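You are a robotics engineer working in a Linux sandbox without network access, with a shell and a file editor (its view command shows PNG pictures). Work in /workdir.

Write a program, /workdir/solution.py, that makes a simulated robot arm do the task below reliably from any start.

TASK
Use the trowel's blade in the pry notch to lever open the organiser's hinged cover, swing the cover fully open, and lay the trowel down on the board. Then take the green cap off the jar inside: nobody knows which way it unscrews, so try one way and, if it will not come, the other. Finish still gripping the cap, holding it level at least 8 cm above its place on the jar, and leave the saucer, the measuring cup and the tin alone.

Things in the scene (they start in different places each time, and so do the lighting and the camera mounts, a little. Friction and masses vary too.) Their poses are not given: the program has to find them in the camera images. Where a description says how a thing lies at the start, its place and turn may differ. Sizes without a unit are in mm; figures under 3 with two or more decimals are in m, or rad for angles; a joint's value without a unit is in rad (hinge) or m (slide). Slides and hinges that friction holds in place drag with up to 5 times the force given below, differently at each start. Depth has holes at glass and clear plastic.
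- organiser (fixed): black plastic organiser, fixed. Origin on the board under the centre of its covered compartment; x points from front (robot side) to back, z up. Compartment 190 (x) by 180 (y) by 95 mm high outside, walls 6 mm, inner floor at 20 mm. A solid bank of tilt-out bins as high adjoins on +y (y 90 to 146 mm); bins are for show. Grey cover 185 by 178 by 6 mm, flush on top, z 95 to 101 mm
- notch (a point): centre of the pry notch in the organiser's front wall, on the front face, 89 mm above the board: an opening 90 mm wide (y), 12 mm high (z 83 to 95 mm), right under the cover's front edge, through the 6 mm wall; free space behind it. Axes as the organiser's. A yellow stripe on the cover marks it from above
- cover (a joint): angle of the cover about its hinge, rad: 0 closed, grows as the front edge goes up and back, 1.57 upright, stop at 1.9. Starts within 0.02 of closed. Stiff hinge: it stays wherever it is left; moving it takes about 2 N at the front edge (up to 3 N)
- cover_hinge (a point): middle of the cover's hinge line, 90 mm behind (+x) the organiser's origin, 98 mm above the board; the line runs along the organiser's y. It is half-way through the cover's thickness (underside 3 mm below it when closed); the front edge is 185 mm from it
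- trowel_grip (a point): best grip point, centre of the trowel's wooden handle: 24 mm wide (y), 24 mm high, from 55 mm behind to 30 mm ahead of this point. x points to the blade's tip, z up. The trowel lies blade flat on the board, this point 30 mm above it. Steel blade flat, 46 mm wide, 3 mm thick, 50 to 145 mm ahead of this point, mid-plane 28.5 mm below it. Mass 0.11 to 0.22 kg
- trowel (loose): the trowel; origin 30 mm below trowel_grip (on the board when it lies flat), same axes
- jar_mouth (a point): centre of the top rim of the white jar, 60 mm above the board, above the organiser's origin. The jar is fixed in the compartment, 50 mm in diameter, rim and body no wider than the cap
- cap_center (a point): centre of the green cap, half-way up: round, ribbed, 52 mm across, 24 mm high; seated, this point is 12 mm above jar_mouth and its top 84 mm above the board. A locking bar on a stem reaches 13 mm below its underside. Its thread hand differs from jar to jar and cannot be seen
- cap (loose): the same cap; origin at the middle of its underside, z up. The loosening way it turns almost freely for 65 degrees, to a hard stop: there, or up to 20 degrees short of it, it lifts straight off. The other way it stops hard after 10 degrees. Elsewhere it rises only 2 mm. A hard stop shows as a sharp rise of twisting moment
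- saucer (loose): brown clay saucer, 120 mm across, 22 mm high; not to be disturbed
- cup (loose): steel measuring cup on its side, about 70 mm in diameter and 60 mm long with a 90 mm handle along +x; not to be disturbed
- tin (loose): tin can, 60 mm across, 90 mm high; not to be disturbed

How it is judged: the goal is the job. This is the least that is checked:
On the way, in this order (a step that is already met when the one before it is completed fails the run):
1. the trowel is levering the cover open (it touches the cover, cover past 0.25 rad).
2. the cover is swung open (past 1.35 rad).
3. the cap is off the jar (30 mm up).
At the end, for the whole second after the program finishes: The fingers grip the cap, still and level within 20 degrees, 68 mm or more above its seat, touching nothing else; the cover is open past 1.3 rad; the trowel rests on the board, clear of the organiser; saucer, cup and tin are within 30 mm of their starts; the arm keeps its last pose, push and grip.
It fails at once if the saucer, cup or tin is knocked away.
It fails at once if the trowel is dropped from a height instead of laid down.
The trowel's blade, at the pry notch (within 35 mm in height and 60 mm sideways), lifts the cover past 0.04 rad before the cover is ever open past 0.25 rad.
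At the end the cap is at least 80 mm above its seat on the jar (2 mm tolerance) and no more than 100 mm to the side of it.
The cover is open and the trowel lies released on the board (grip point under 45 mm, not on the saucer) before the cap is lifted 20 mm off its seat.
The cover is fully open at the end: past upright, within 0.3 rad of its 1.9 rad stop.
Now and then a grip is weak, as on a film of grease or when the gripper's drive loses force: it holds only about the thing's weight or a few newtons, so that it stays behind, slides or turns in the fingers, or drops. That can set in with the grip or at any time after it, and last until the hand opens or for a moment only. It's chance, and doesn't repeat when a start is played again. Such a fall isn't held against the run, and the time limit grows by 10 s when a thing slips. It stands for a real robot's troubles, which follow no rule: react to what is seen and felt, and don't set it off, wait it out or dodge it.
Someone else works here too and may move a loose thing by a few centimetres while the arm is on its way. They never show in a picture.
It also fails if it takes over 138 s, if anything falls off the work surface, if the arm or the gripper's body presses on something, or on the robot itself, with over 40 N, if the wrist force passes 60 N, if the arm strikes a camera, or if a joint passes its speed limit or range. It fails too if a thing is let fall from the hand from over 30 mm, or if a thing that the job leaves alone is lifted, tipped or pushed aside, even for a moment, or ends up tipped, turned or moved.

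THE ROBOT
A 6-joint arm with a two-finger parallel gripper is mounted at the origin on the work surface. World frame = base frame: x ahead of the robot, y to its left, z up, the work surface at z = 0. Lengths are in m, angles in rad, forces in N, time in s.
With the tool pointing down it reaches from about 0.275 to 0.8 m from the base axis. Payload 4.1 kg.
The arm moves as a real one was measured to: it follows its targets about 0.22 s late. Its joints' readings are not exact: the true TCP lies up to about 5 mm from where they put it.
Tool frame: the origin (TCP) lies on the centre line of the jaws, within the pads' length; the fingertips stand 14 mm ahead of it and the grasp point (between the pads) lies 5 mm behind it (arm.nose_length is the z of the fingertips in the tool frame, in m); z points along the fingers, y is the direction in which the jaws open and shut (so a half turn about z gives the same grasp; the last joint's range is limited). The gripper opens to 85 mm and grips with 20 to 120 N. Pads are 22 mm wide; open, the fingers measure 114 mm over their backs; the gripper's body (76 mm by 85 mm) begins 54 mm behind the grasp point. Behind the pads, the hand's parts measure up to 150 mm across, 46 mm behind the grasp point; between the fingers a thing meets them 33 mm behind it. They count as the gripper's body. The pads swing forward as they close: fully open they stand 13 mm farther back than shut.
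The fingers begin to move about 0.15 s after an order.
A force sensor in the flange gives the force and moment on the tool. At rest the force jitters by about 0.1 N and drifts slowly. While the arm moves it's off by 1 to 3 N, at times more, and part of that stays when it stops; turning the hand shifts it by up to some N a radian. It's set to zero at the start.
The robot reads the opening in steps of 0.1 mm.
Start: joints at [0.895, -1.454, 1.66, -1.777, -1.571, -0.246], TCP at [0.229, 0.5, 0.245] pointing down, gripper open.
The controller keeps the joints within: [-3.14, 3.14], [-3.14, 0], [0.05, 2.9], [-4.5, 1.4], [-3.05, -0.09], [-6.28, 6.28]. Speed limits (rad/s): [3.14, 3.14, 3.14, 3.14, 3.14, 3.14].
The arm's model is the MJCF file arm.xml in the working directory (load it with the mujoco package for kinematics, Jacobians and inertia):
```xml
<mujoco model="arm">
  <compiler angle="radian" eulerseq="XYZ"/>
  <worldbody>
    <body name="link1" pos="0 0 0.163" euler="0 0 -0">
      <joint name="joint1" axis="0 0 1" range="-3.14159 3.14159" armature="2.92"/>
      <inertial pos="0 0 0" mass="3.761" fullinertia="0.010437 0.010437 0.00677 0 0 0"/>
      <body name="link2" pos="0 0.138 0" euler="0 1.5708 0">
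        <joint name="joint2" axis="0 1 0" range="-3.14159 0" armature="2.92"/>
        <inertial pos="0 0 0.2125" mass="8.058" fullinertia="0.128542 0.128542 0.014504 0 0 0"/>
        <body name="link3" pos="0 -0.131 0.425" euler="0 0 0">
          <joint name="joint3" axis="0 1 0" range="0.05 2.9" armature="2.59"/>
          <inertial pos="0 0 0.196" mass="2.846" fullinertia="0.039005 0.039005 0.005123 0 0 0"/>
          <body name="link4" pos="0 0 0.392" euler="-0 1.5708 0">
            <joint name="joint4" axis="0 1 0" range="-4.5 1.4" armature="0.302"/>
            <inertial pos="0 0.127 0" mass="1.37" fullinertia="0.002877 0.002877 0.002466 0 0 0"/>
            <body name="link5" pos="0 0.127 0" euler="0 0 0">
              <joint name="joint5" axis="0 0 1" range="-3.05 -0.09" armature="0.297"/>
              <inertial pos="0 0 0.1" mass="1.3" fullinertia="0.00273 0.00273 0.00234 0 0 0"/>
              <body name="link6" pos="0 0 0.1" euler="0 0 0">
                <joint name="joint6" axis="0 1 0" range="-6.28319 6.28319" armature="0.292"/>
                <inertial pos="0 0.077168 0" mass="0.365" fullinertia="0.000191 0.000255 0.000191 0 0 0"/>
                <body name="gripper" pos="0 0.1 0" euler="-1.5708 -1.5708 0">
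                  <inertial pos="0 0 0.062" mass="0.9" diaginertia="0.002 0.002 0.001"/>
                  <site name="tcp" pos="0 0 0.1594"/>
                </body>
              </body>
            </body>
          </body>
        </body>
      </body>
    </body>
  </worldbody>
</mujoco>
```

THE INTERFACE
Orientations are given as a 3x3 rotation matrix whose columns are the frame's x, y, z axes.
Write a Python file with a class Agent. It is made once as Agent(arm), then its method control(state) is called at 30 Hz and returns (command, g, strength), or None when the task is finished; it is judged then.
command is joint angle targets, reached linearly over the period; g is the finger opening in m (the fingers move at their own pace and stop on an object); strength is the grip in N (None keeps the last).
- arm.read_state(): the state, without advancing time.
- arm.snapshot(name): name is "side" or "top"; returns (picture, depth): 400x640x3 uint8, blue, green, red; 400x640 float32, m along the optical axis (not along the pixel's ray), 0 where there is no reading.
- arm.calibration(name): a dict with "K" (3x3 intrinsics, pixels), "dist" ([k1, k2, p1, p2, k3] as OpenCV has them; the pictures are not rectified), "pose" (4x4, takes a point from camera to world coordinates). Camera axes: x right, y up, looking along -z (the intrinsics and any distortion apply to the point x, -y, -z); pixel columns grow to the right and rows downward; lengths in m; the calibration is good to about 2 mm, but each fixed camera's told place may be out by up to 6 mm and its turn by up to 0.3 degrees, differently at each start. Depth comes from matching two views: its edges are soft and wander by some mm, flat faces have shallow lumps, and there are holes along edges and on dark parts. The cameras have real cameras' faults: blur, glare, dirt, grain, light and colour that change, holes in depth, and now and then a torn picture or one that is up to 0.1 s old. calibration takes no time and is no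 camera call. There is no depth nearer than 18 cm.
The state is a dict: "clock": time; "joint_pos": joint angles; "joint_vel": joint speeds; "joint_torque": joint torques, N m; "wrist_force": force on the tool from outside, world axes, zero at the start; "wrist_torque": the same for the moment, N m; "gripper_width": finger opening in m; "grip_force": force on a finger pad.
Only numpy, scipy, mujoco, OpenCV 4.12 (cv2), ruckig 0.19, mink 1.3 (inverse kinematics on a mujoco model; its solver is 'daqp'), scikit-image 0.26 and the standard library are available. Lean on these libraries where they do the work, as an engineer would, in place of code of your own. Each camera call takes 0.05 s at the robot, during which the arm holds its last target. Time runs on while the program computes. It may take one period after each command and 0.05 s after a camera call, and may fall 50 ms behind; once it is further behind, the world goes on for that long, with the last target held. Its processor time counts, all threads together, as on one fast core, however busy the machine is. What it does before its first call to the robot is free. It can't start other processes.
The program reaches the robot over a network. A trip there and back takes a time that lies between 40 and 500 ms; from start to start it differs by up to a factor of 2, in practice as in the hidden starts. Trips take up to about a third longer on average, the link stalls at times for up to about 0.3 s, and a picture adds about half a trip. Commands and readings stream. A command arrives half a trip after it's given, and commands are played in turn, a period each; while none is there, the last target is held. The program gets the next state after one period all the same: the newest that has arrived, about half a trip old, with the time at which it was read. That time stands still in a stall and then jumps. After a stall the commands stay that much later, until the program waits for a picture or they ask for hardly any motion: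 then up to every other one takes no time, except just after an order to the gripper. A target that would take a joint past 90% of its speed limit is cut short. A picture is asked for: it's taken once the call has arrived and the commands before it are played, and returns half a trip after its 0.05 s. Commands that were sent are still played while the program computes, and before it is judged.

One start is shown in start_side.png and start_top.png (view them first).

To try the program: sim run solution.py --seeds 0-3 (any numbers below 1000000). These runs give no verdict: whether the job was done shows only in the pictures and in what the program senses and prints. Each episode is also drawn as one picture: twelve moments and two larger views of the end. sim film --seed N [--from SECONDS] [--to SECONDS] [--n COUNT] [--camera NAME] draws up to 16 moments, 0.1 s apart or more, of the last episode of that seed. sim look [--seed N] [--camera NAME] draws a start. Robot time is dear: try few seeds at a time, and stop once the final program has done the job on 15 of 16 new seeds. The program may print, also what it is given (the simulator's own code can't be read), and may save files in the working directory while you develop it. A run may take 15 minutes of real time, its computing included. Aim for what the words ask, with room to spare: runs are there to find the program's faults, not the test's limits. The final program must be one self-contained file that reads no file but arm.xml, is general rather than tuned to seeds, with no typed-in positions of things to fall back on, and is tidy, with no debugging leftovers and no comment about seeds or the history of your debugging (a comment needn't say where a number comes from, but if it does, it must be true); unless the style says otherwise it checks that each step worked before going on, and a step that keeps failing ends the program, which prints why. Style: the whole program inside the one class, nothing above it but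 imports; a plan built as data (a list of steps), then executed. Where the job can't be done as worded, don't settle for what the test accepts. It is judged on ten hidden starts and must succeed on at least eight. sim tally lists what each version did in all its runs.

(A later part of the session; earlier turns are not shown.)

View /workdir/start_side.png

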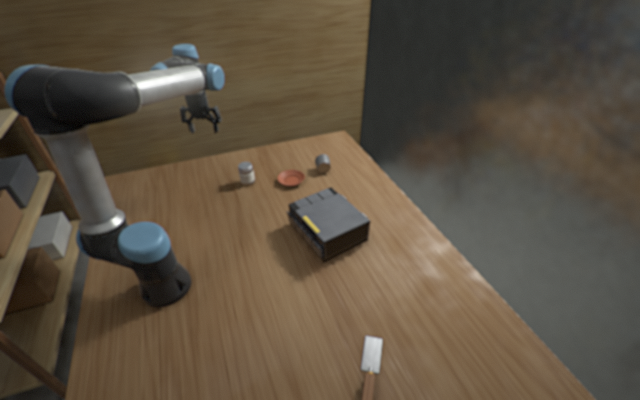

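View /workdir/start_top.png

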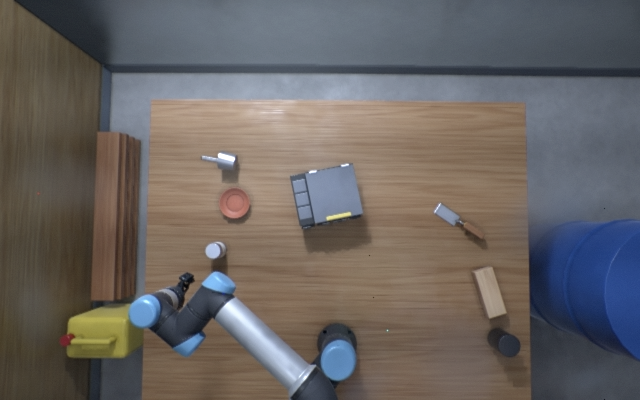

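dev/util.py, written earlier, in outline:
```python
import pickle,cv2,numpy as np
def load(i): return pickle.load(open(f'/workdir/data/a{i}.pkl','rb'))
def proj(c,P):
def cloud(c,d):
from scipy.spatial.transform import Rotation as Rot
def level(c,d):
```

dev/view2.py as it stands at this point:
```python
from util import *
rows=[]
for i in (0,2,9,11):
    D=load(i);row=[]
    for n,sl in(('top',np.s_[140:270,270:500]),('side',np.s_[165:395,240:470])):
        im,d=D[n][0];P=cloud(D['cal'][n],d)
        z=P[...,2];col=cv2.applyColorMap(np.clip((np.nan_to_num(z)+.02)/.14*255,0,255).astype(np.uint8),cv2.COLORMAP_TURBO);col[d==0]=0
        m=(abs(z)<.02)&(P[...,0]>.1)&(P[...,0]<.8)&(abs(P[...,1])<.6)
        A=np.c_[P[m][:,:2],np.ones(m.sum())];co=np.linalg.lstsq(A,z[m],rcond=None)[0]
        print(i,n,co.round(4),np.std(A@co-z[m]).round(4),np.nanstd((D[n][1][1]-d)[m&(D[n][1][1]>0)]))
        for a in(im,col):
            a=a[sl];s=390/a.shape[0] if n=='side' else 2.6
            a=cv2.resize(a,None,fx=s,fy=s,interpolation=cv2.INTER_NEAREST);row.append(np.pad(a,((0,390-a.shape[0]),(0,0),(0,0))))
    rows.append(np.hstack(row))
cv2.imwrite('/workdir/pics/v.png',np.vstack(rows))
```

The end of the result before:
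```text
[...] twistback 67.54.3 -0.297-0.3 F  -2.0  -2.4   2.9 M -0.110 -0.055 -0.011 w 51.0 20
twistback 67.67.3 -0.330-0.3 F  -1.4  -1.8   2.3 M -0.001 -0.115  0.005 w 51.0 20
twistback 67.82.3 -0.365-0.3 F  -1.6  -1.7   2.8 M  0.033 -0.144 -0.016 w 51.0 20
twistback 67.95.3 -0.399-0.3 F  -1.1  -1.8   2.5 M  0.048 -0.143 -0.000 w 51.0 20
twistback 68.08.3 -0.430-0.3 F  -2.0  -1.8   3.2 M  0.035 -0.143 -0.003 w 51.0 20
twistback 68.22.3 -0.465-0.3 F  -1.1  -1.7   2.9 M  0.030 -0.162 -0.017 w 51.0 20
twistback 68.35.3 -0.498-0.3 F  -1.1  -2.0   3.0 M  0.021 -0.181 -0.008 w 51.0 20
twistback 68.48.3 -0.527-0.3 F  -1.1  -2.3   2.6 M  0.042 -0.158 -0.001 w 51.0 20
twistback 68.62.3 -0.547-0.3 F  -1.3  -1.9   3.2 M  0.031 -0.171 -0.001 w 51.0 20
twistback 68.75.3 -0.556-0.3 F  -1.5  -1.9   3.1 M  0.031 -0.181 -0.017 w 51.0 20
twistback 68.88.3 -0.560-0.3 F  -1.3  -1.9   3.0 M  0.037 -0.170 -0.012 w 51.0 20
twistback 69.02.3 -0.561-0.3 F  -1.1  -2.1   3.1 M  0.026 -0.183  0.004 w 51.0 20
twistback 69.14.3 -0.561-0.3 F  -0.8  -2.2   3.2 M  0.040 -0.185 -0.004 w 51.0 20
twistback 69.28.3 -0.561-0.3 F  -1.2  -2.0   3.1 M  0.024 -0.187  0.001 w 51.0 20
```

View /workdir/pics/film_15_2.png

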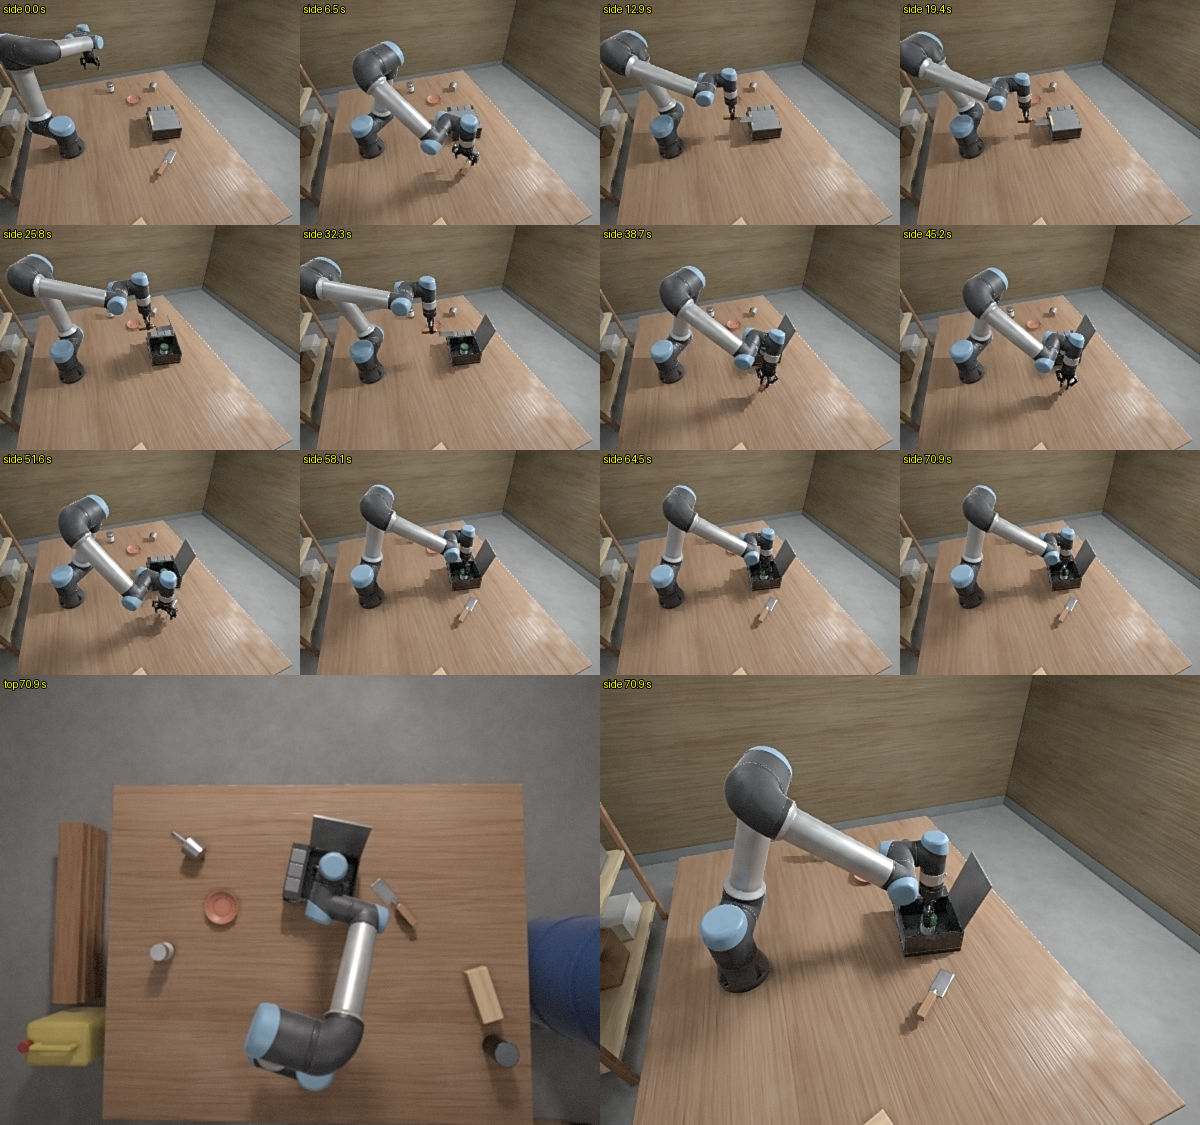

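```bash
cd /workdir; cat > dev/shots.py <<'E'
from util import *
import sys
cal,rows,shots=run(sys.argv[1]);out=[]
for n,ph,st,(im,d) in shots:
    P=cloud(cal[n],d);z=P[...,2]
    col=cv2.applyColorMap(np.clip((np.nan_to_num(z)+.02)/.32*255,0,255).astype(np.uint8),cv2.COLORMAP_TURBO);col[d==0]=0
    sl=np.s_[110:330,240:460] if n=='top' else np.s_[130:350,190:410]
    a=cv2.resize(np.vstack([im[sl],col[sl]]),None,fx=1.7,fy=1.7);cv2.putText(a,f"{len(out)} {n} {ph[:16]} {st['clock']:.1f}",(3,15),0,.5,(0,255,255),1);out.append(a)
if len(sys.argv)>2: out=[out[int(i)] for i in sys.argv[2:]]
while len(out)%5: out.append(out[0]*0)
cv2.imwrite('/workdir/pics/v.png',np.vstack([np.hstack(out[i:i+5]) for i in range(0,len(out),5)]))
E
python dev/shots.py 2
```

View /workdir/pics/v.png

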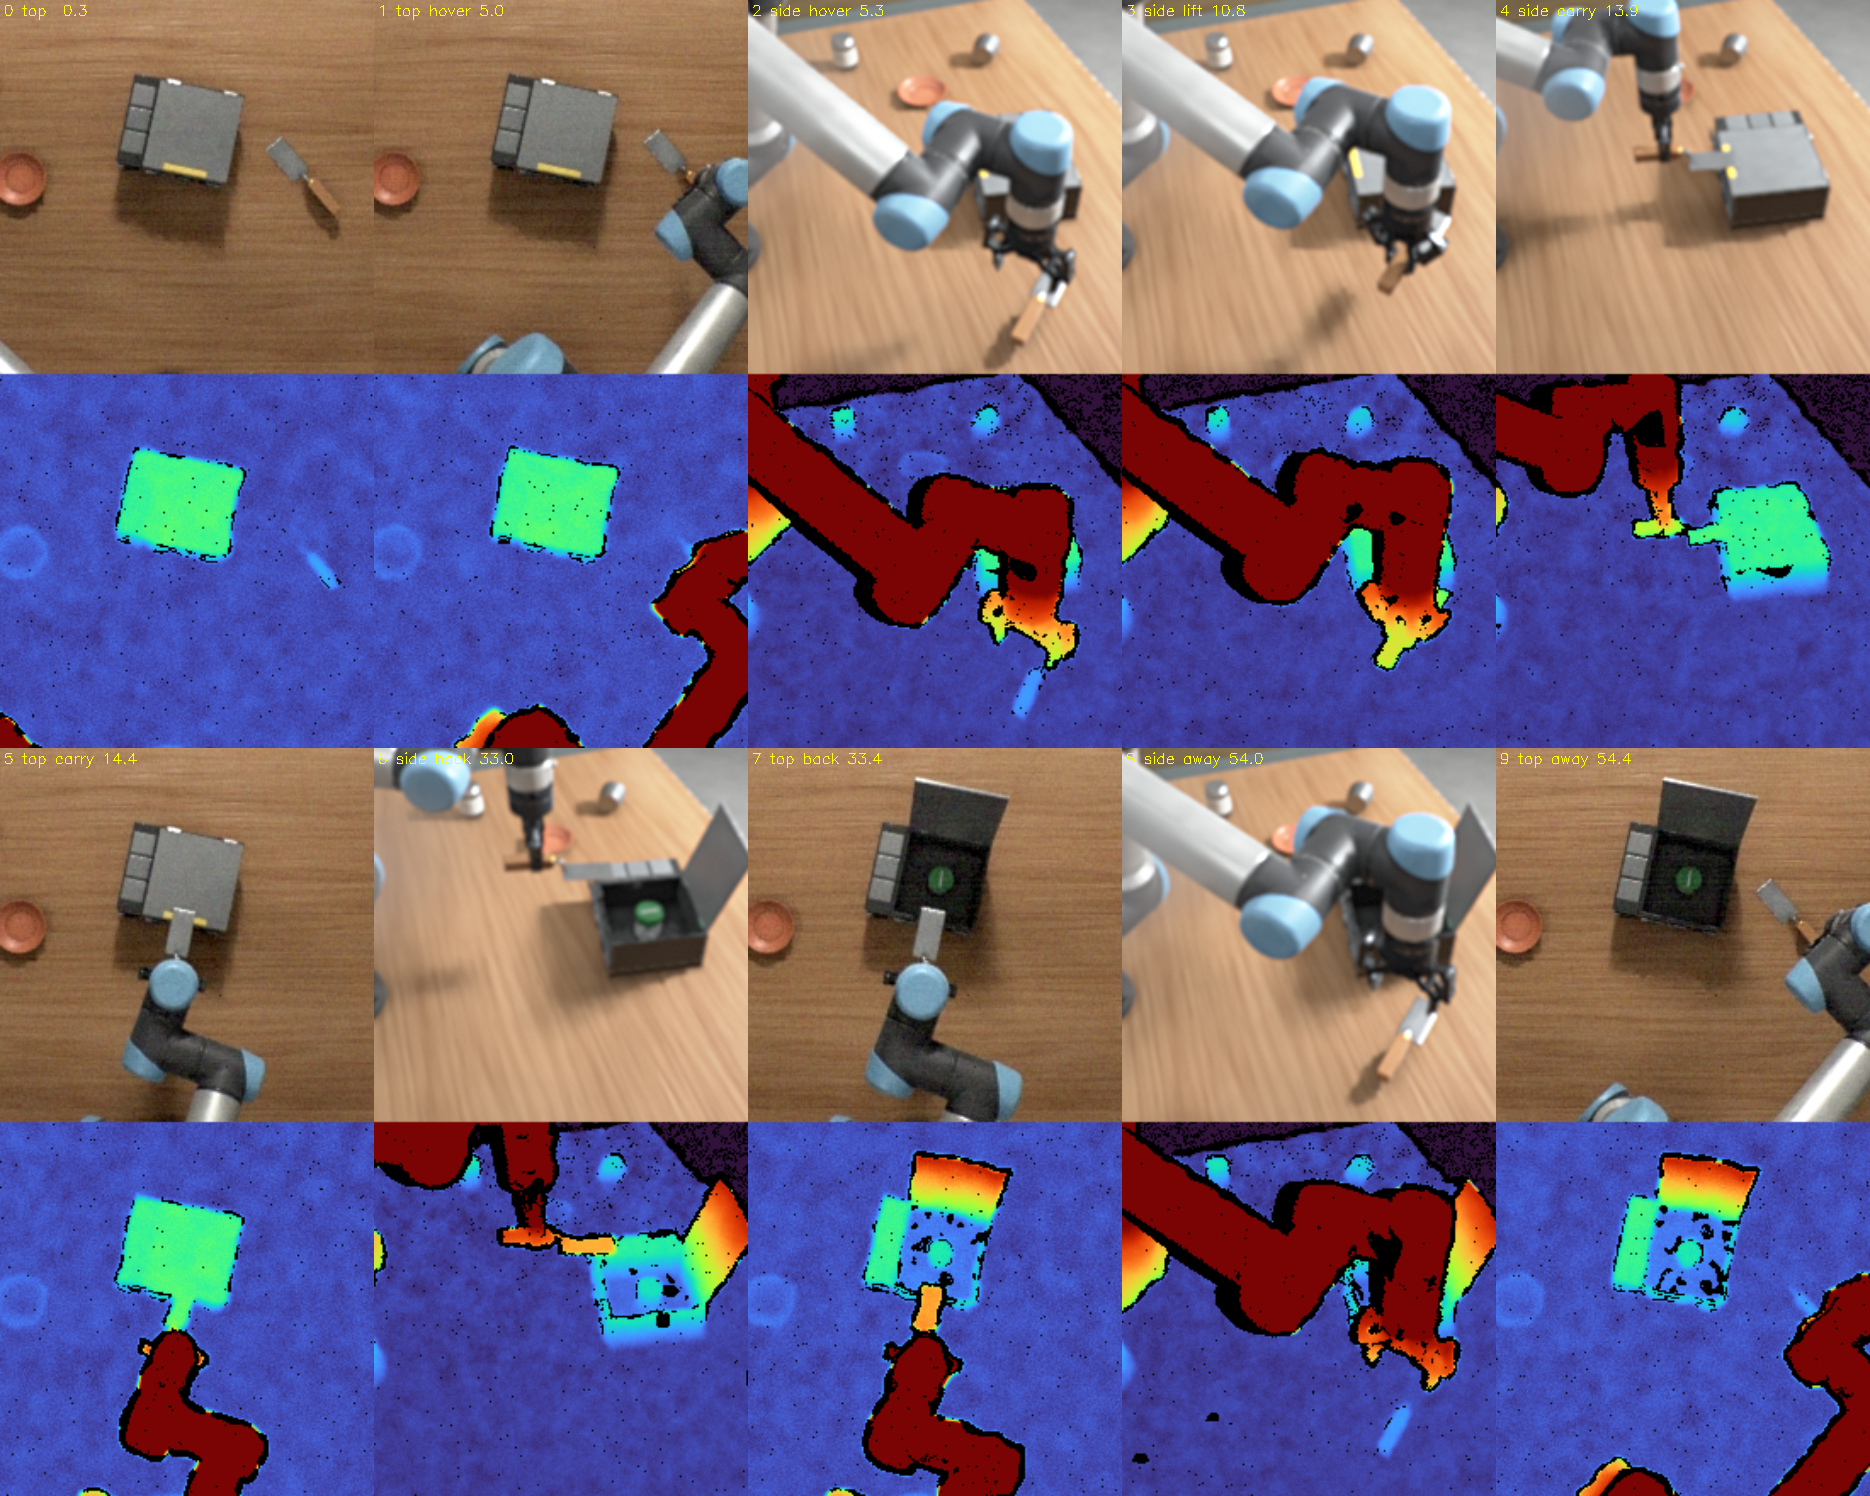

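```bash
cd /workdir; cp solution.py dev/proto.py; cat > solution.py <<'E'
import cv2
import mink
import mujoco
import numpy as np
import ruckig
from scipy import ndimage
from scipy.spatial.transform import Rotation


class Agent:
    """Pries the organiser open with the trowel, lays the trowel down and takes the cap off the jar.

    A pose is [x, y, z, yaw, pitch] of the TCP: at pitch 0 the tool points down, and a positive
    pitch raises a held trowel's tip. "Box" coordinates are the organiser's. Actions are
    generators that yield one command per period and raise RuntimeError when they go wrong.
    """

    DT = 1 / 30
    TRIES = 4                            # failures of one step that end the program
    OPEN = 0.085
    HINGE_X, HINGE_Z = 0.090, 0.098      # box coordinates
    COVER_LENGTH, COVER_TOP, COVER_STOP = 0.185, 0.101, 1.9
    FRONT, NOTCH_Z = -0.095, 0.089
    CAP_TOP, CAP_WIDTH = 0.084, 0.052
    HANDLE_AHEAD = 0.015                 # the grasp lies this far ahead of the handle's middle
    HANDLE_TCP_Z = 0.025                 # TCP height that puts the pads on the lying handle
    TIP = (0.136, 0.0, -0.0235)          # blade tip from the TCP, until it is measured
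    STAGE_X = -0.255                     # box x at which the trowel can turn clear of the organiser
    CARRY_Z = 0.155
    INSERT = 0.050                       # depth of the blade in the notch
    LEVERED = 0.8                        # cover angle at which levering gives way to pushing
    PUSH_RADIUS = 0.155                  # distance from the hinge at which the tip pushes
    CAP_LIFT = 0.110

    def __init__(self, arm):
        self.model = mujoco.MjModel.from_xml_path("arm.xml")
        self.target, self.actual = mink.Configuration(self.model), mink.Configuration(self.model)
        self.task = mink.FrameTask("tcp", "site", 1.0, 1.0)
        self.arm = arm
        self.cameras = {name: self.camera(arm.calibration(name)) for name in ("top", "side")}
        self.pose = np.zeros(5)
        self.width, self.strength = self.OPEN, 40.0
        self.held = None                 # width of the thing in the fingers
        self.cover = 0.0
        self.loosen, self.loosen_known = 1, False
        self.runner = self.execute(self.plan())

    def control(self, state):
        self.state = state
        return next(self.runner, None)

    # ------------------------------------------------------------------ the plan

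    def plan(self):
        """Each step: an action, its check, when it can be skipped, and how to go on if it fails."""
        def step(name, act, check=None, skip=None, recover=None, resume=None):
            return dict(name=name, act=act, check=check, skip=skip, recover=recover, resume=resume or name)

        def gaping():
            return self.cover > 0.15

        def levered():
            return self.cover > self.LEVERED - 0.2

        def wide_open():
            return self.cover > self.COVER_STOP - 0.12

        def unscrewed():
            return not self.cap_seated

        regrip_trowel = dict(recover=self.give_up_trowel, resume="find the trowel")
        regrip_cap = dict(recover=self.give_up_cap, resume="find the cap")
        return [
            step("find the organiser", self.find_organiser),
            step("find the trowel", self.find_trowel, recover=self.stand_aside),
            step("pick up the trowel", self.pick_trowel, skip=wide_open, **regrip_trowel),
            step("carry it to the notch", self.carry_trowel, self.check_blade, wide_open, **regrip_trowel),
            step("feel the cover's height", self.touch_cover, skip=gaping, **regrip_trowel),
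            step("slide the blade in", self.insert_blade, skip=levered, **regrip_trowel),
            step("lever the cover", self.lever_cover, self.check_levered, levered, **regrip_trowel),
            step("swing the cover open", self.swing_cover, self.check_open, wide_open, **regrip_trowel),
            step("lay the trowel down", self.lay_trowel, self.check_laid, **regrip_trowel),
            step("find the cap", self.find_cap, recover=self.stand_aside),
            step("grip the cap", self.grip_cap, **regrip_cap),
            step("unscrew the cap", self.unscrew_cap, skip=unscrewed, **regrip_cap),
            step("lift the cap", self.lift_cap, self.check_cap, **regrip_cap),
        ]

    def execute(self, plan):
        self.target.update(self.state["joint_pos"])
        self.pose = self.measured()
        names = [step["name"] for step in plan]
        failures = dict.fromkeys(names, 0)
        index, recover = 0, None
        while index < len(plan):
            step = plan[index]
            try:
                if recover:
                    yield from recover()
                    recover = None
                if not (step["skip"] and step["skip"]()):
                    self.report(step["name"])
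                    yield from step["act"]()
                    if step["check"]:
                        step["check"]()
                index += 1
            except RuntimeError as fault:
                self.report(f"could not {step['name']}: {fault}")
                failures[step["name"]] += 1
                if failures[step["name"]] >= self.TRIES:
                    self.report("giving up, as this step keeps failing")
                    return
                self.held = None
                index, recover = names.index(step["resume"]), step["recover"]
        self.report("done")

    def report(self, text):
        print(f"{self.state['clock']:5.1f} s  {text}")

    @staticmethod
    def require(condition, fault):
        if not condition:
            raise RuntimeError(fault)

    # ------------------------------------------------------------------ steps: trowel and cover

    def find_organiser(self):
        yield self.hold()
        fits = []
        for name in ("top", "side") * 2:
            fit = self.see_organiser(self.look(name))
            if fit is None:
                continue
            for other in fits:
                if np.linalg.norm(fit[:2] - other[:2]) < 0.015 and abs(fit[2] - other[2]) < 0.06:
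                    x, y, self.box_yaw = (fit + other) / 2
                    self.box = np.array([x, y, 0.0])
                    return
            fits.append(fit)
        raise RuntimeError("no two pictures agree on it")

    def find_trowel(self):
        yield self.hold()
        for name in ("top", "side"):
            view = self.look(name)
            self.trowel = self.see_trowel(view)
            if self.trowel is not None:
                self.rest = self.free_spot(view)
                return
        raise RuntimeError("it is not in the pictures")

    def pick_trowel(self):
        def grasp(z):
            return np.array([*(self.trowel[:2] + self.HANDLE_AHEAD * self.heading(self.trowel[3])), z, self.trowel[3], 0])

        # It may have been moved meanwhile: look again from where the hand does not hide it.
        away = self.trowel[:2] - self.cameras["side"]["t"][:2]
        yield from self.transit(grasp(0.16) + [*(0.03 * away / np.linalg.norm(away)), 0, 0, 0])
        yield from self.wait(0.2)
        self.trowel = self.first_sight(self.see_handle_again, "the handle is no longer there")
        yield from self.move(grasp(0.075))
        yield from self.move(grasp(self.HANDLE_TCP_Z), 0.12)
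        yield from self.settle()
        yield from self.grip(0.023, 120)
        self.tip = np.array(self.TIP)
        yield from self.move(grasp(self.CARRY_Z))

    def carry_trowel(self):
        side = np.clip(self.to_box(self.pose[:3])[1], -0.25, 0.25)
        if self.to_box(self.pose[:3])[0] > self.STAGE_X + 0.02 and abs(side) > 0.1:
            yield from self.move([*self.from_box(self.STAGE_X, side, self.CARRY_Z), self.pose[3], 0], 0.3)
        yield from self.move([*self.from_box(self.STAGE_X, 0, self.CARRY_Z), self.box_yaw, 0], 0.3)
        yield from self.wait(0.3)

    def check_blade(self):
        self.tip[0] = self.first_sight(self.see_blade_reach, "the blade is not level in the fingers")

    def touch_cover(self):
        """Lowers the tip onto the cover, which gives the height of the notch for this grip."""
        x = self.FRONT + 0.015
        top = self.COVER_TOP + 0.0015
        rise = self.cover * self.COVER_LENGTH if self.cover > 0.04 else 0.0
        yield from self.move(self.tip_pose(x, top + rise + 0.024), 0.15)
        yield from self.move(self.tip_pose(x, top + rise + 0.013), 0.1)
        yield from self.settle()
        touched = yield from self.creep(self.tip_pose(x, top - 0.012), 0.003, self.pushed([0, 0, 1], 2.5))
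        self.require(touched, "the blade met nothing")
        self.tip[2] = top - 0.001 - self.measured()[2]
        yield from self.move(self.tip_pose(x, top + 0.008), 0.1)

    def insert_blade(self):
        z = self.NOTCH_Z + (self.cover * 0.07 if self.cover > 0.15 else 0.0)
        outside = self.tip_pose(self.FRONT - 0.012, z)
        yield from self.move([*outside[:2], *self.pose[2:]], 0.15)
        yield from self.move(outside, 0.15)
        yield from self.settle()
        blocked = self.pushed(self.turn(self.box_yaw) @ [-1, 0, 0], 6)
        self.require(not (yield from self.creep(self.tip_pose(self.FRONT + 0.010, z), 0.005, blocked)),
                     "the blade hit the wall")
        yield from self.move(self.tip_pose(self.FRONT + self.INSERT, z), 0.05)

    def lever_cover(self):
        """The blade tilts with the cover and bears on its front edge, near the fingers, where the
        load of a stiff hinge cannot turn the handle in the grip."""
        def under_edge(angle, tilt):
            x, z = self.under_cover(angle, self.COVER_LENGTH)
            return self.tip_pose(x + self.INSERT * np.cos(tilt), z - self.INSERT * np.sin(tilt), -tilt)

        start = max(self.cover - 0.03, 0.0) + 0.03
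        yield from self.move(under_edge(start, start), 0.03)
        yield from self.follow(lambda s: under_edge(start + s * (self.LEVERED - start),
                                                    start + s * (self.LEVERED + 0.1 - start)), 0.1)
        yield from self.move(self.push_pose(self.LEVERED - 0.1), 0.25)

    def check_levered(self):
        self.cover = self.first_sight(self.see_cover, "the cover is hidden")
        self.require(self.cover > self.LEVERED - 0.2, f"it only rose to {self.cover:.2f} rad")

    def swing_cover(self):
        near_stop = self.COVER_STOP - 0.1
        start = min(self.cover, near_stop) - 0.1
        yield from self.move(self.push_pose(start))
        yield from self.follow(lambda s: self.push_pose(start + s * (near_stop - start)), 0.1)
        yield from self.settle()
        yield from self.creep(self.push_pose(self.COVER_STOP + 0.08), 0.0035,
                              self.pushed(self.turn(self.box_yaw) @ [-1, 0, 0], 5))
        yield from self.move([*self.from_box(self.STAGE_X + 0.05, 0, 0.21), self.box_yaw, 0], 0.3)

    def check_open(self):
        self.cover = self.first_sight(self.see_cover, "the cover is hidden")
        self.require(self.cover > self.COVER_STOP - 0.12, f"it only went to {self.cover:.2f} rad")

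    def lay_trowel(self):
        """Comes down backwards, so that a tip that has sagged in the grip trails instead of jamming."""
        yield from self.wait(self.DT)
        if self.width > 0:
            return

        def above(z):
            return np.array([*(self.rest[:2] + (z - self.HANDLE_TCP_Z) * 0.7 * self.heading(self.box_yaw)), z, self.box_yaw, 0])

        yield from self.move(above(0.14), 0.3)
        yield from self.move(above(self.HANDLE_TCP_Z + 0.012), 0.15)
        yield from self.settle()
        pressed = self.pushed([0, 0, 1], 4)
        yield from self.creep(above(self.HANDLE_TCP_Z - 0.005), 0.006,
                              lambda: pressed() and self.measured()[2] < self.HANDLE_TCP_Z + 0.008)
        yield from self.move(self.measured(), 0.05)
        yield from self.release()
        yield from self.move(self.pose + [0, 0, 0.1, 0, 0])
        yield from self.move([*self.from_box(self.STAGE_X + 0.04, 0, 0.19), self.box_yaw, 0], 0.35)

    def check_laid(self):
        self.first_sight(self.see_trowel, "it is not lying on the board")

    def give_up_trowel(self):
        """Backs out along the blade, puts the trowel down if it is still there and clears the view."""
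        x, y, z = self.to_box(self.pose[:3])
        if self.width == 0 and abs(y) < 0.05 and x > self.STAGE_X + 0.005:
            yield from self.move(self.pose - [*self.turn(*self.pose[3:]) @ [min(0.07, x - self.STAGE_X), 0, 0], 0, 0], 0.1)
            yield from self.move([*self.from_box(self.STAGE_X, 0, max(z, self.CARRY_Z)), self.box_yaw, 0], 0.2)
        if self.width == 0 and self.state["gripper_width"] > 0.012:
            yield from self.move([*self.pose[:2], max(self.pose[2], self.CARRY_Z), *self.pose[3:]])
            yield from self.lay_trowel()
        yield from self.release()
        yield from self.stand_aside()
        self.cover = self.first_sight(self.see_cover, "the cover is hidden")

    def stand_aside(self):
        bearing = np.arctan2(self.box[1], self.box[0]) + 0.8
        yield from self.transit([*(0.35 * self.heading(bearing)), 0.25, self.box_yaw, 0])
        yield from self.wait(0.3)

    # ------------------------------------------------------------------ steps: cap

    def find_cap(self):
        yield self.hold()
        top = self.first_sight(self.see_cap, "it is not in the pictures")
        off_axis = np.linalg.norm(top[:2] - self.box[:2])
        self.cap_seated = off_axis < 0.02 and abs(top[2] - self.CAP_TOP) < 0.009
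        self.cap = np.array([*self.box[:2], self.CAP_TOP]) if self.cap_seated else top

    def grip_cap(self):
        """Centres the hand by touch, first along the box's x and then along its y, and grips."""
        z = self.cap[2] - 0.011
        yaws = [self.box_yaw + np.pi / 2, self.box_yaw] if self.cap_seated else [self.box_yaw]
        yield from self.move([*self.pose[:2], max(self.pose[2], 0.16), *self.pose[3:]])
        yield from self.move([*self.cap[:2], 0.135, yaws[0], 0], 0.3)
        yield from self.move([*self.cap[:2], z, yaws[0], 0], 0.12)
        for yaw in yaws:
            self.width = self.CAP_WIDTH + 0.026
            yield from self.move([*self.pose[:3], yaw, 0], spin=1.6)
            yield from self.centre_jaws()
        yield from self.grip(self.CAP_WIDTH, 20)

    def centre_jaws(self):
        """Closes slowly until one pad meets the cap; the opening left over tells the offset."""
        self.strength = 20
        yield from self.settle()
        across = self.turn(self.pose[3]) @ [0, 1, 0]
        before = self.state["wrist_force"]
        for _ in range(180):
            opening = self.state["gripper_width"]
            push = (self.state["wrist_force"] - before) @ across
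            if abs(push) > 1.5:
                offset = -np.sign(push) * -(max(opening - self.CAP_WIDTH, 0) / 2 + 0.001)
                self.width = opening + 0.002
                yield from self.move(self.pose + [*(offset * across), 0, 0], 0.05)
                return
            if opening < self.CAP_WIDTH:
                return
            self.width = min(self.width, max(self.width - 0.0008, opening - 0.007))
            yield self.hold()

    def unscrew_cap(self):
        """Turns to the hard stop, eases back and tries the cap; if it will not come, the other way."""
        for _ in range(2):
            start = self.pose[3]
            yield from self.settle()
            stopped = yield from self.creep(self.pose + [0, 0, 0, 1.6 * self.loosen, 0], 0.2, self.twisted(-self.loosen, 0.45))
            self.require(stopped, "no hard stop was felt, so the fingers slip")
            turned = abs(self.measured()[3] - start)
            yield from self.move(self.pose - [0, 0, 0, 0.26 * self.loosen, 0], spin=0.6)
            if turned > 0.45 or self.loosen_known:
                self.loosen_known = True
                if (yield from self.try_cap()):
                    return
            self.loosen = -self.loosen
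        raise RuntimeError("it comes off neither way")

    def try_cap(self):
        seat = self.pose
        yield from self.settle()
        stuck = yield from self.creep(seat + [0, 0, 0.012, 0, 0], 0.004, self.pushed([0, 0, -1], 10))
        if stuck:
            yield from self.move(seat, 0.05)
        return not stuck

    def lift_cap(self):
        self.strength = 50
        yield from self.move([*self.pose[:2], self.pose[2] + 0.015, *self.pose[3:]], 0.04)
        yield from self.move([*self.box[:2], self.CAP_TOP - 0.011 + self.CAP_LIFT, *self.pose[3:]], 0.15)
        yield from self.settle()

    def check_cap(self):
        top = self.first_sight(self.see_cap, "it is not in the pictures", ("side", "top"))
        self.require(top[2] > self.CAP_TOP + self.CAP_LIFT - 0.022, "it has slid down in the fingers")
        self.check_hold()

    def give_up_cap(self):
        """Sets the cap back if it is still in the fingers, lets go and clears the view."""
        seat = self.cap[2] - 0.011
        if self.state["gripper_width"] > 0.03 and self.pose[2] > seat + 0.005:
            yield from self.move([*self.pose[:2], min(self.pose[2], seat + 0.03), *self.pose[3:]], 0.15)
            yield from self.settle()
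            yield from self.creep([*self.pose[:2], seat, *self.pose[3:]], 0.005, self.pushed([0, 0, 1], 5))
        yield from self.release()
        yield from self.move([*self.pose[:2], 0.17, *self.pose[3:]])
        yield from self.move([*self.from_box(self.STAGE_X + 0.04, 0, 0.19), self.box_yaw, 0], 0.35)

    # ------------------------------------------------------------------ geometry

    @staticmethod
    def turn(yaw, pitch=0.0):
        return Rotation.from_euler("ZY", [yaw, -pitch]).as_matrix()

    @staticmethod
    def heading(yaw):
        return np.array([np.cos(yaw), np.sin(yaw)])

    @staticmethod
    def nearest(angle, to, period=2 * np.pi):
        return angle - period * round((angle - to) / period)

    def from_box(self, x, y, z):
        return self.box + self.turn(self.box_yaw) @ [x, y, z]

    def to_box(self, points):
        return (points - self.box) @ self.turn(self.box_yaw)

    def tip_pose(self, x, z, pitch=0.0):
        """The pose that puts the blade's tip at (x, 0, z) in box coordinates."""
        return np.array([*(self.from_box(x, 0, z) - self.turn(self.box_yaw, pitch) @ self.tip), self.box_yaw, pitch])

    def under_cover(self, angle, radius):
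        """Box (x, z) of the blade's mid-plane where it touches the cover's underside."""
        cos, sin = self.heading(angle)
        return self.HINGE_X - radius * cos - 0.0045 * sin, self.HINGE_Z + radius * sin - 0.0045 * cos

    def push_pose(self, angle):
        return self.tip_pose(*self.under_cover(angle, self.PUSH_RADIUS), np.interp(angle, [0.8, 1.7], [0.25, 0.1]))

    def measured(self):
        self.actual.update(self.state["joint_pos"])
        tcp = self.actual.get_transform_frame_to_world("tcp", "site")
        r = tcp.rotation().as_matrix()
        yaw = self.nearest(np.arctan2(r[0, 1], -r[1, 1]), self.pose[3])
        return np.array([*tcp.translation(), yaw, np.arctan2(r[2, 0], -r[2, 2])])

    # ------------------------------------------------------------------ motion and touch

    def hold(self):
        self.check_hold()
        return self.target.q.copy(), self.width, self.strength

    def check_hold(self):
        if self.held:
            self.require(self.state["gripper_width"] > self.held - 0.008, "it has left the fingers")
            self.require(self.state["grip_force"] > 0.4 * self.firm, "the grip has gone weak")

    def command(self, pose):
        self.pose = np.array(pose, float)
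        rotation = mink.SO3.from_matrix(self.turn(*self.pose[3:]) * [1, -1, -1])
        self.task.set_target(mink.SE3.from_rotation_and_translation(rotation, self.pose[:3]))
        for _ in range(2):
            self.target.integrate_inplace(mink.solve_ik(self.target, [self.task], 1.0, "daqp", 1e-8, limits=[]), 1.0)
        return self.hold()

    def wait(self, seconds):
        for _ in range(round(seconds / self.DT)):
            yield self.hold()

    def settle(self):
        """Waits until the readings, which come late, show the arm at rest on its target."""
        for _ in range(60):
            yield self.hold()
            error = np.abs(self.measured() - self.pose)
            if error[:3].max() < 0.002 and error[3:].max() < 0.02 and np.abs(self.state["joint_vel"]).max() < 0.015:
                return

    def follow(self, path, speed, spin=1.3):
        """Runs along path(0..1) from rest to rest."""
        rates = np.diff([path(s) for s in np.linspace(0, 1, 9)], axis=0) * 8
        seconds = max(np.linalg.norm(rates[:, :3], axis=1).max() / speed, np.abs(rates[:, 3:]).max() / spin, 1e-3)
        job, profile = ruckig.InputParameter(1), ruckig.Trajectory(1)
        job.current_position, job.target_position = [0.0], [1.0]
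        job.max_velocity, job.max_acceleration, job.max_jerk = [1 / seconds], [4 / seconds], [30 / seconds]
        ruckig.Ruckig(1).calculate(job, profile)
        for t in np.arange(self.DT, profile.duration + self.DT, self.DT):
            yield self.command(path(profile.at_time(min(t, profile.duration))[0][0]))

    def move(self, goal, speed=0.25, spin=1.3):
        start = self.pose
        yield from self.follow(lambda s: start + s * (np.asarray(goal) - start), speed, spin)

    def transit(self, goal):
        """Swings round the base to the goal, high enough to clear the cover as it stands."""
        clear = 0.16 if self.cover < 0.1 else 0.31
        if self.pose[2] < clear:
            yield from self.move([*self.pose[:2], clear, *self.pose[3:]], 0.35)
        a, b = (np.array([np.hypot(*p[:2]), np.arctan2(p[1], p[0]), max(p[2], clear), *p[3:]]) for p in (self.pose, goal))

        def path(s):
            reach, bearing, *rest = a + s * (b - a)
            return np.array([*(reach * self.heading(bearing)), *rest])

        yield from self.follow(path, 0.5)
        yield from self.move(goal, 0.35)

    def creep(self, goal, lead, contact):
        """Feels its way to the goal, along a line or about z; returns whether it made contact.

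        The target never gets more than `lead` (m or rad) ahead of the last reading, which bounds
        the push on a hard stop however late the readings are."""
        start = self.pose
        line = np.asarray(goal) - start
        length = np.linalg.norm(line)
        done = 0.0
        for _ in range(450):
            reached = (self.measured() - start) @ line / length
            if reached > length - 0.4 * lead:
                return False
            done = max(done, min(done + 3 * lead * self.DT, reached + lead, length))
            yield self.command(start + line * done / length)
            if contact():
                return True
        raise RuntimeError("the arm does not get on")

    def pushed(self, direction, limit, sensor="wrist_force"):
        """A test for the hand being pushed along `direction` by `limit` more than it is now."""
        before = self.state[sensor].copy()
        return lambda: (self.state[sensor] - before) @ direction > limit

    def twisted(self, sense, limit):
        return self.pushed([0, 0, sense], limit, "wrist_torque")

    def grip(self, width, strength):
        self.width, self.strength, self.firm = 0.0, strength, strength
        for _ in range(75):
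            yield self.hold()
            if self.state["grip_force"] > 0.7 * strength:
                break
        yield from self.wait(0.1)
        found = self.state["gripper_width"]
        self.require(abs(found - width) < 0.006, f"the fingers closed to {found * 1000:.0f} mm")
        self.held = width

    def release(self):
        self.held, self.width = None, self.OPEN
        for _ in range(60):
            yield self.hold()
            if self.state["gripper_width"] > 0.06:
                return

    # ------------------------------------------------------------------ vision

    @staticmethod
    def camera(calibration):
        pixels = np.mgrid[:640, :400].T.reshape(-1, 1, 2).astype(np.float32)
        xy = cv2.undistortPoints(pixels, calibration["K"], calibration["dist"]).reshape(400, 640, 2)
        return dict(K=calibration["K"], dist=calibration["dist"], rays=np.dstack([xy, np.ones_like(xy[..., 0])]),
                    R=calibration["pose"][:3, :3] * [1, -1, -1], t=calibration["pose"][:3, 3].copy(), level=False)

    @staticmethod
    def cloud(cam, depth):
        points = (cam["rays"] * depth[..., None]) @ cam["R"].T.astype(np.float32) + cam["t"].astype(np.float32)
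        points[depth == 0] = np.nan
        return points

    @staticmethod
    def project(cam, points):
        local = (points.reshape(-1, 3) - cam["t"]) @ cam["R"]
        pixels, _ = cv2.projectPoints(local, np.zeros(3), np.zeros(3), cam["K"], cam["dist"])
        return pixels.reshape(*points.shape[:-1], 2).astype(np.float32)

    def level(self, cam, depth):
        """Corrects the camera's tilt and height so that the board comes out at z = 0."""
        p = self.cloud(cam, depth)[::3, ::3].reshape(-1, 3)
        p = p[(np.abs(p[:, 2]) < 0.03) & (p[:, 0] > 0.1) & (np.hypot(p[:, 0], p[:, 1]) < 0.85)]
        self.require(len(p) > 500, "the board is not in the picture")
        a, keep = np.c_[p[:, :2] - cam["t"][:2], np.ones(len(p))], slice(None)
        for _ in range(3):
            plane = np.linalg.lstsq(a[keep], p[keep, 2], rcond=None)[0]
            keep = np.abs(a @ plane - p[:, 2]) < 0.01
        cam["R"] = Rotation.from_rotvec([-plane[1], plane[0], 0]).as_matrix() @ cam["R"]
        cam["t"][2] -= plane[2]
        cam["level"] = True

    def look(self, name):
        cam = self.cameras[name]
        picture, depth = self.arm.snapshot(name)
        self.state = self.arm.read_state()
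        if not cam["level"]:
            self.level(cam, depth)
        return dict(cam=cam, picture=picture, points=self.cloud(cam, depth))

    def first_sight(self, see, fault, cameras=("side", "top", "side")):
        for name in cameras:
            seen = see(self.look(name))
            if seen is not None:
                return seen
        raise RuntimeError(fault)

    @staticmethod
    def blobs(view, low, high):
        """Connected groups of points within the arm's reach and between two heights."""
        p = view["points"]
        reach = np.hypot(p[..., 0], p[..., 1])
        labels, _ = ndimage.label((p[..., 2] > low) & (p[..., 2] < high) & (reach > 0.15) & (reach < 0.9))
        groups = (p[window][labels[window] == i + 1] for i, window in enumerate(ndimage.find_objects(labels)))
        return [group.astype(float) for group in groups if len(group) >= 30]

    def see_organiser(self, view):
        """[x, y, yaw] from the tightest rectangle round its top, bins included (190 by 236 mm)."""
        for top in self.blobs(view, 0.075, 0.125):
            if len(top) < 500:
                continue
            yaws = np.arctan2(top[:, 1].mean(), top[:, 0].mean()) + np.arange(-1.0, 1.0, 0.01)
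            x, y = (np.percentile(top[:, :2] @ self.heading(yaws + a), [1, 99], axis=0) for a in (0, np.pi / 2))
            depth, breadth = x[1] - x[0], y[1] - y[0]
            i = np.argmin(np.where(depth < breadth, ndimage.gaussian_filter1d(depth * breadth, 2), np.inf))
            if abs(depth[i] - 0.186) < 0.015 and abs(breadth[i] - 0.230) < 0.018:
                origin = self.turn(yaws[i]) @ [x[:, i].mean(), y[:, i].mean() - 0.028, 0]
                return np.array([*origin[:2], yaws[i]])

    def see_handles(self, view):
        """[x, y, z of the top, yaw of the axis] of each handle-sized thing on the board."""
        for blob in self.blobs(view, 0.018, 0.09):
            spread, axes = np.linalg.eigh(np.cov(blob[:, :2].T))
            width, length = np.sqrt(12 * np.abs(spread))
            top = np.percentile(blob[:, 2], 90)
            if 0.012 < width < 0.043 and 0.07 < length < 0.13 and top < 0.055:
                yield np.array([*blob[:, :2].mean(0), top, np.arctan2(axes[1, 1], axes[0, 1])])

    def see_trowel(self, view):
        """[x, y, z, yaw] of the handle that has a blade-sized grey patch of board at one end."""
        blue, red = (view["picture"][..., i].astype(np.float32) for i in (0, 2))
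        tint = (blue - red) / (blue + red + 10)
        x, y = np.mgrid[-90:91, -40:41] * 0.002
        best, found = 0.3, None
        for handle in self.see_handles(view):
            ground = np.dstack([x, y, 0 * x]) @ self.turn(handle[3]).T + [*handle[:2], 0.003]
            patch = cv2.remap(tint, self.project(view["cam"], ground), None, cv2.INTER_LINEAR, borderMode=cv2.BORDER_REPLICATE)
            grey = np.clip(1 - patch / min(np.median(patch), -0.03), -0.2, 1.0)
            blade, surround = ndimage.uniform_filter(grey, (47, 23)), ndimage.uniform_filter(grey, (57, 33))
            contrast = (blade - surround) / (1 - 47 * 23 / (57 * 33))
            contrast[(np.abs(np.abs(x) - 0.104) > 0.025) | (np.abs(y) > 0.03)] = 0
            i = np.unravel_index(contrast.argmax(), contrast.shape)
            if contrast[i] > best:
                best, found = contrast[i], np.array([*handle[:3], self.nearest(handle[3] + np.arctan2(y[i], x[i]), self.box_yaw)])
        return found

    def see_handle_again(self, view):
        for handle in self.see_handles(view):
            handle[3] = self.nearest(handle[3], self.trowel[3], np.pi)
            change = handle - self.trowel
            if np.linalg.norm(change[:2]) < 0.01 and abs(change[3]) < 0.12:
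                return self.trowel + change / 2
            if np.linalg.norm(change[:2]) < 0.08 and abs(change[3]) < 0.8:
                return handle

    def free_spot(self, view):
        """A place for the trowel, near the organiser's front, with nothing else around it."""
        p = view["points"].reshape(-1, 3)
        p = p[(p[:, 2] > 0.016) & (p[:, 2] < 0.13)]
        p = self.to_box(p[np.linalg.norm(p[:, :2] - self.trowel[:2], axis=1) > 0.08])
        spots = [(x, side * y) for side in (-1, 1) for y in (0.22, 0.28) for x in (-0.22, -0.15)]
        crowding = [np.sum((np.abs(p[:, 0] - x - 0.07) < 0.17) & (np.abs(p[:, 1] - y) < 0.09)) // 25 for x, y in spots]
        return self.from_box(*spots[np.argmin(crowding)], 0)

    def see_blade_reach(self, view):
        """How far the tip of the held, level blade reaches ahead of the TCP."""
        p = (view["points"].reshape(-1, 3) - self.pose[:3]) @ self.turn(self.pose[3])
        p = p[(p[:, 0] > 0.06) & (p[:, 0] < 0.18) & (np.abs(p[:, 1]) < 0.04) & (np.abs(p[:, 2] - self.TIP[2]) < 0.016)]
        if len(p) > 50:
            reach = np.percentile(p[:, 0], 98) + 0.003
            if abs(reach - self.TIP[0]) < 0.025:
                return reach

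    def see_cover(self, view):
        """The angle about the hinge at which most points of the cover's outer half lie."""
        p = self.to_box(view["points"].reshape(-1, 3))
        out, up = self.HINGE_X - p[:, 0], p[:, 2] - self.HINGE_Z
        keep = (np.abs(np.abs(p[:, 1]) - 0.055) < 0.025) & (np.abs(np.hypot(out, up) - 0.13) < 0.04) & (up > -0.008)
        angles = np.arctan2(up[keep], out[keep])
        if len(angles) > 60:
            counts, edges = np.histogram(angles, np.arange(-0.1, 2.2, 0.02))
            peak = edges[ndimage.uniform_filter1d(counts, 5, float).argmax()]
            angles = angles[np.abs(angles - peak) < 0.1]
        if len(angles) > 60:
            return np.median(angles)

    def see_cap(self, view):
        """The middle of the top of the largest green thing near the organiser."""
        blue, green, red = cv2.split(cv2.blur(view["picture"], (3, 3)).astype(np.float32))
        near = np.linalg.norm(view["points"] - (self.box + [0, 0, 0.1]), axis=2) < 0.3
        labels, count = ndimage.label(near & (green > 1.12 * np.maximum(red, blue) + 4))
        if count:
            p = view["points"][labels == np.argmax(np.bincount(labels.ravel())[1:]) + 1].astype(float)
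            if len(p) > 15:
                return np.array([*p[:, :2].mean(0), np.percentile(p[:, 2], 75)])
E
sed -i 's/offset = -np.sign(push) \* -(max/offset = np.sign(push) * (max/' solution.py
python - <<'E'
s=open('/workdir/dev/logger.py').read()
s+='''    def report(s, text):
        s.phase = text; super().report(text)
    def first_sight(s, see, *a):
        def w(v):
            r = see(v); print('       ', see.__name__, r if r is None else np.round(r, 4)); return r
        return super().first_sight(w, *a)
'''
open('/workdir/dev/logger.py','w').write(s)
E
cat > dev/off.py <<'E'
from util import *
import sys,time;sys.path.insert(0,'/workdir')
from solution import Agent
np.set_printoptions(suppress=True,precision=3)
class A:
    def __init__(s,D):s.D=D;s.k=0
    def calibration(s,n):return s.D['cal'][n]
    def snapshot(s,n):return s.D[n][s.k]
    def read_state(s):return None
for i in range(12):
    arm=A(load(i));a=Agent(arm);a.box_yaw=0
    for arm.k in range(2):
        t=time.time();v=[a.look(n) for n in('top','side')];o=[a.see_organiser(x) for x in v]
        a.box=np.array([*o[0][:2],0]);a.box_yaw=o[0][2]
        tr=[a.see_trowel(x) for x in v];a.trowel=tr[0]
        print(i,o[0],o[1] if o[1] is None else o[1]-o[0],tr[0],tr[1] if tr[1] is None else tr[1]-tr[0],np.array([a.see_cover(x) for x in v]),a.to_box(a.free_spot(v[0]))[:2],round(time.time()-t,2))
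E
python dev/off.py
```

```text
Traceback (most recent call last):
  File "/workdir/dev/off.py", line 16, in <module>
    print(i,o[0],o[1] if o[1] is None else o[1]-o[0],tr[0],tr[1] if tr[1] is None else tr[1]-tr[0],np.array([a.see_cover(x) for x in v]),a.to_box(a.free_spot(v[0]))[:2],round(time.time()-t,2))
                                                                                                             ~~~~~~~~~~~^^^
  File "/workdir/solution.py", line 638, in see_cover
    peak = edges[ndimage.uniform_filter1d(counts, 5, float).argmax()]
                 ~~~~~~~~~~~~~~~~~~~~~~~~^^^^^^^^^^^^^^^^^^
TypeError: '<' not supported between instances of 'type' and 'int'
```

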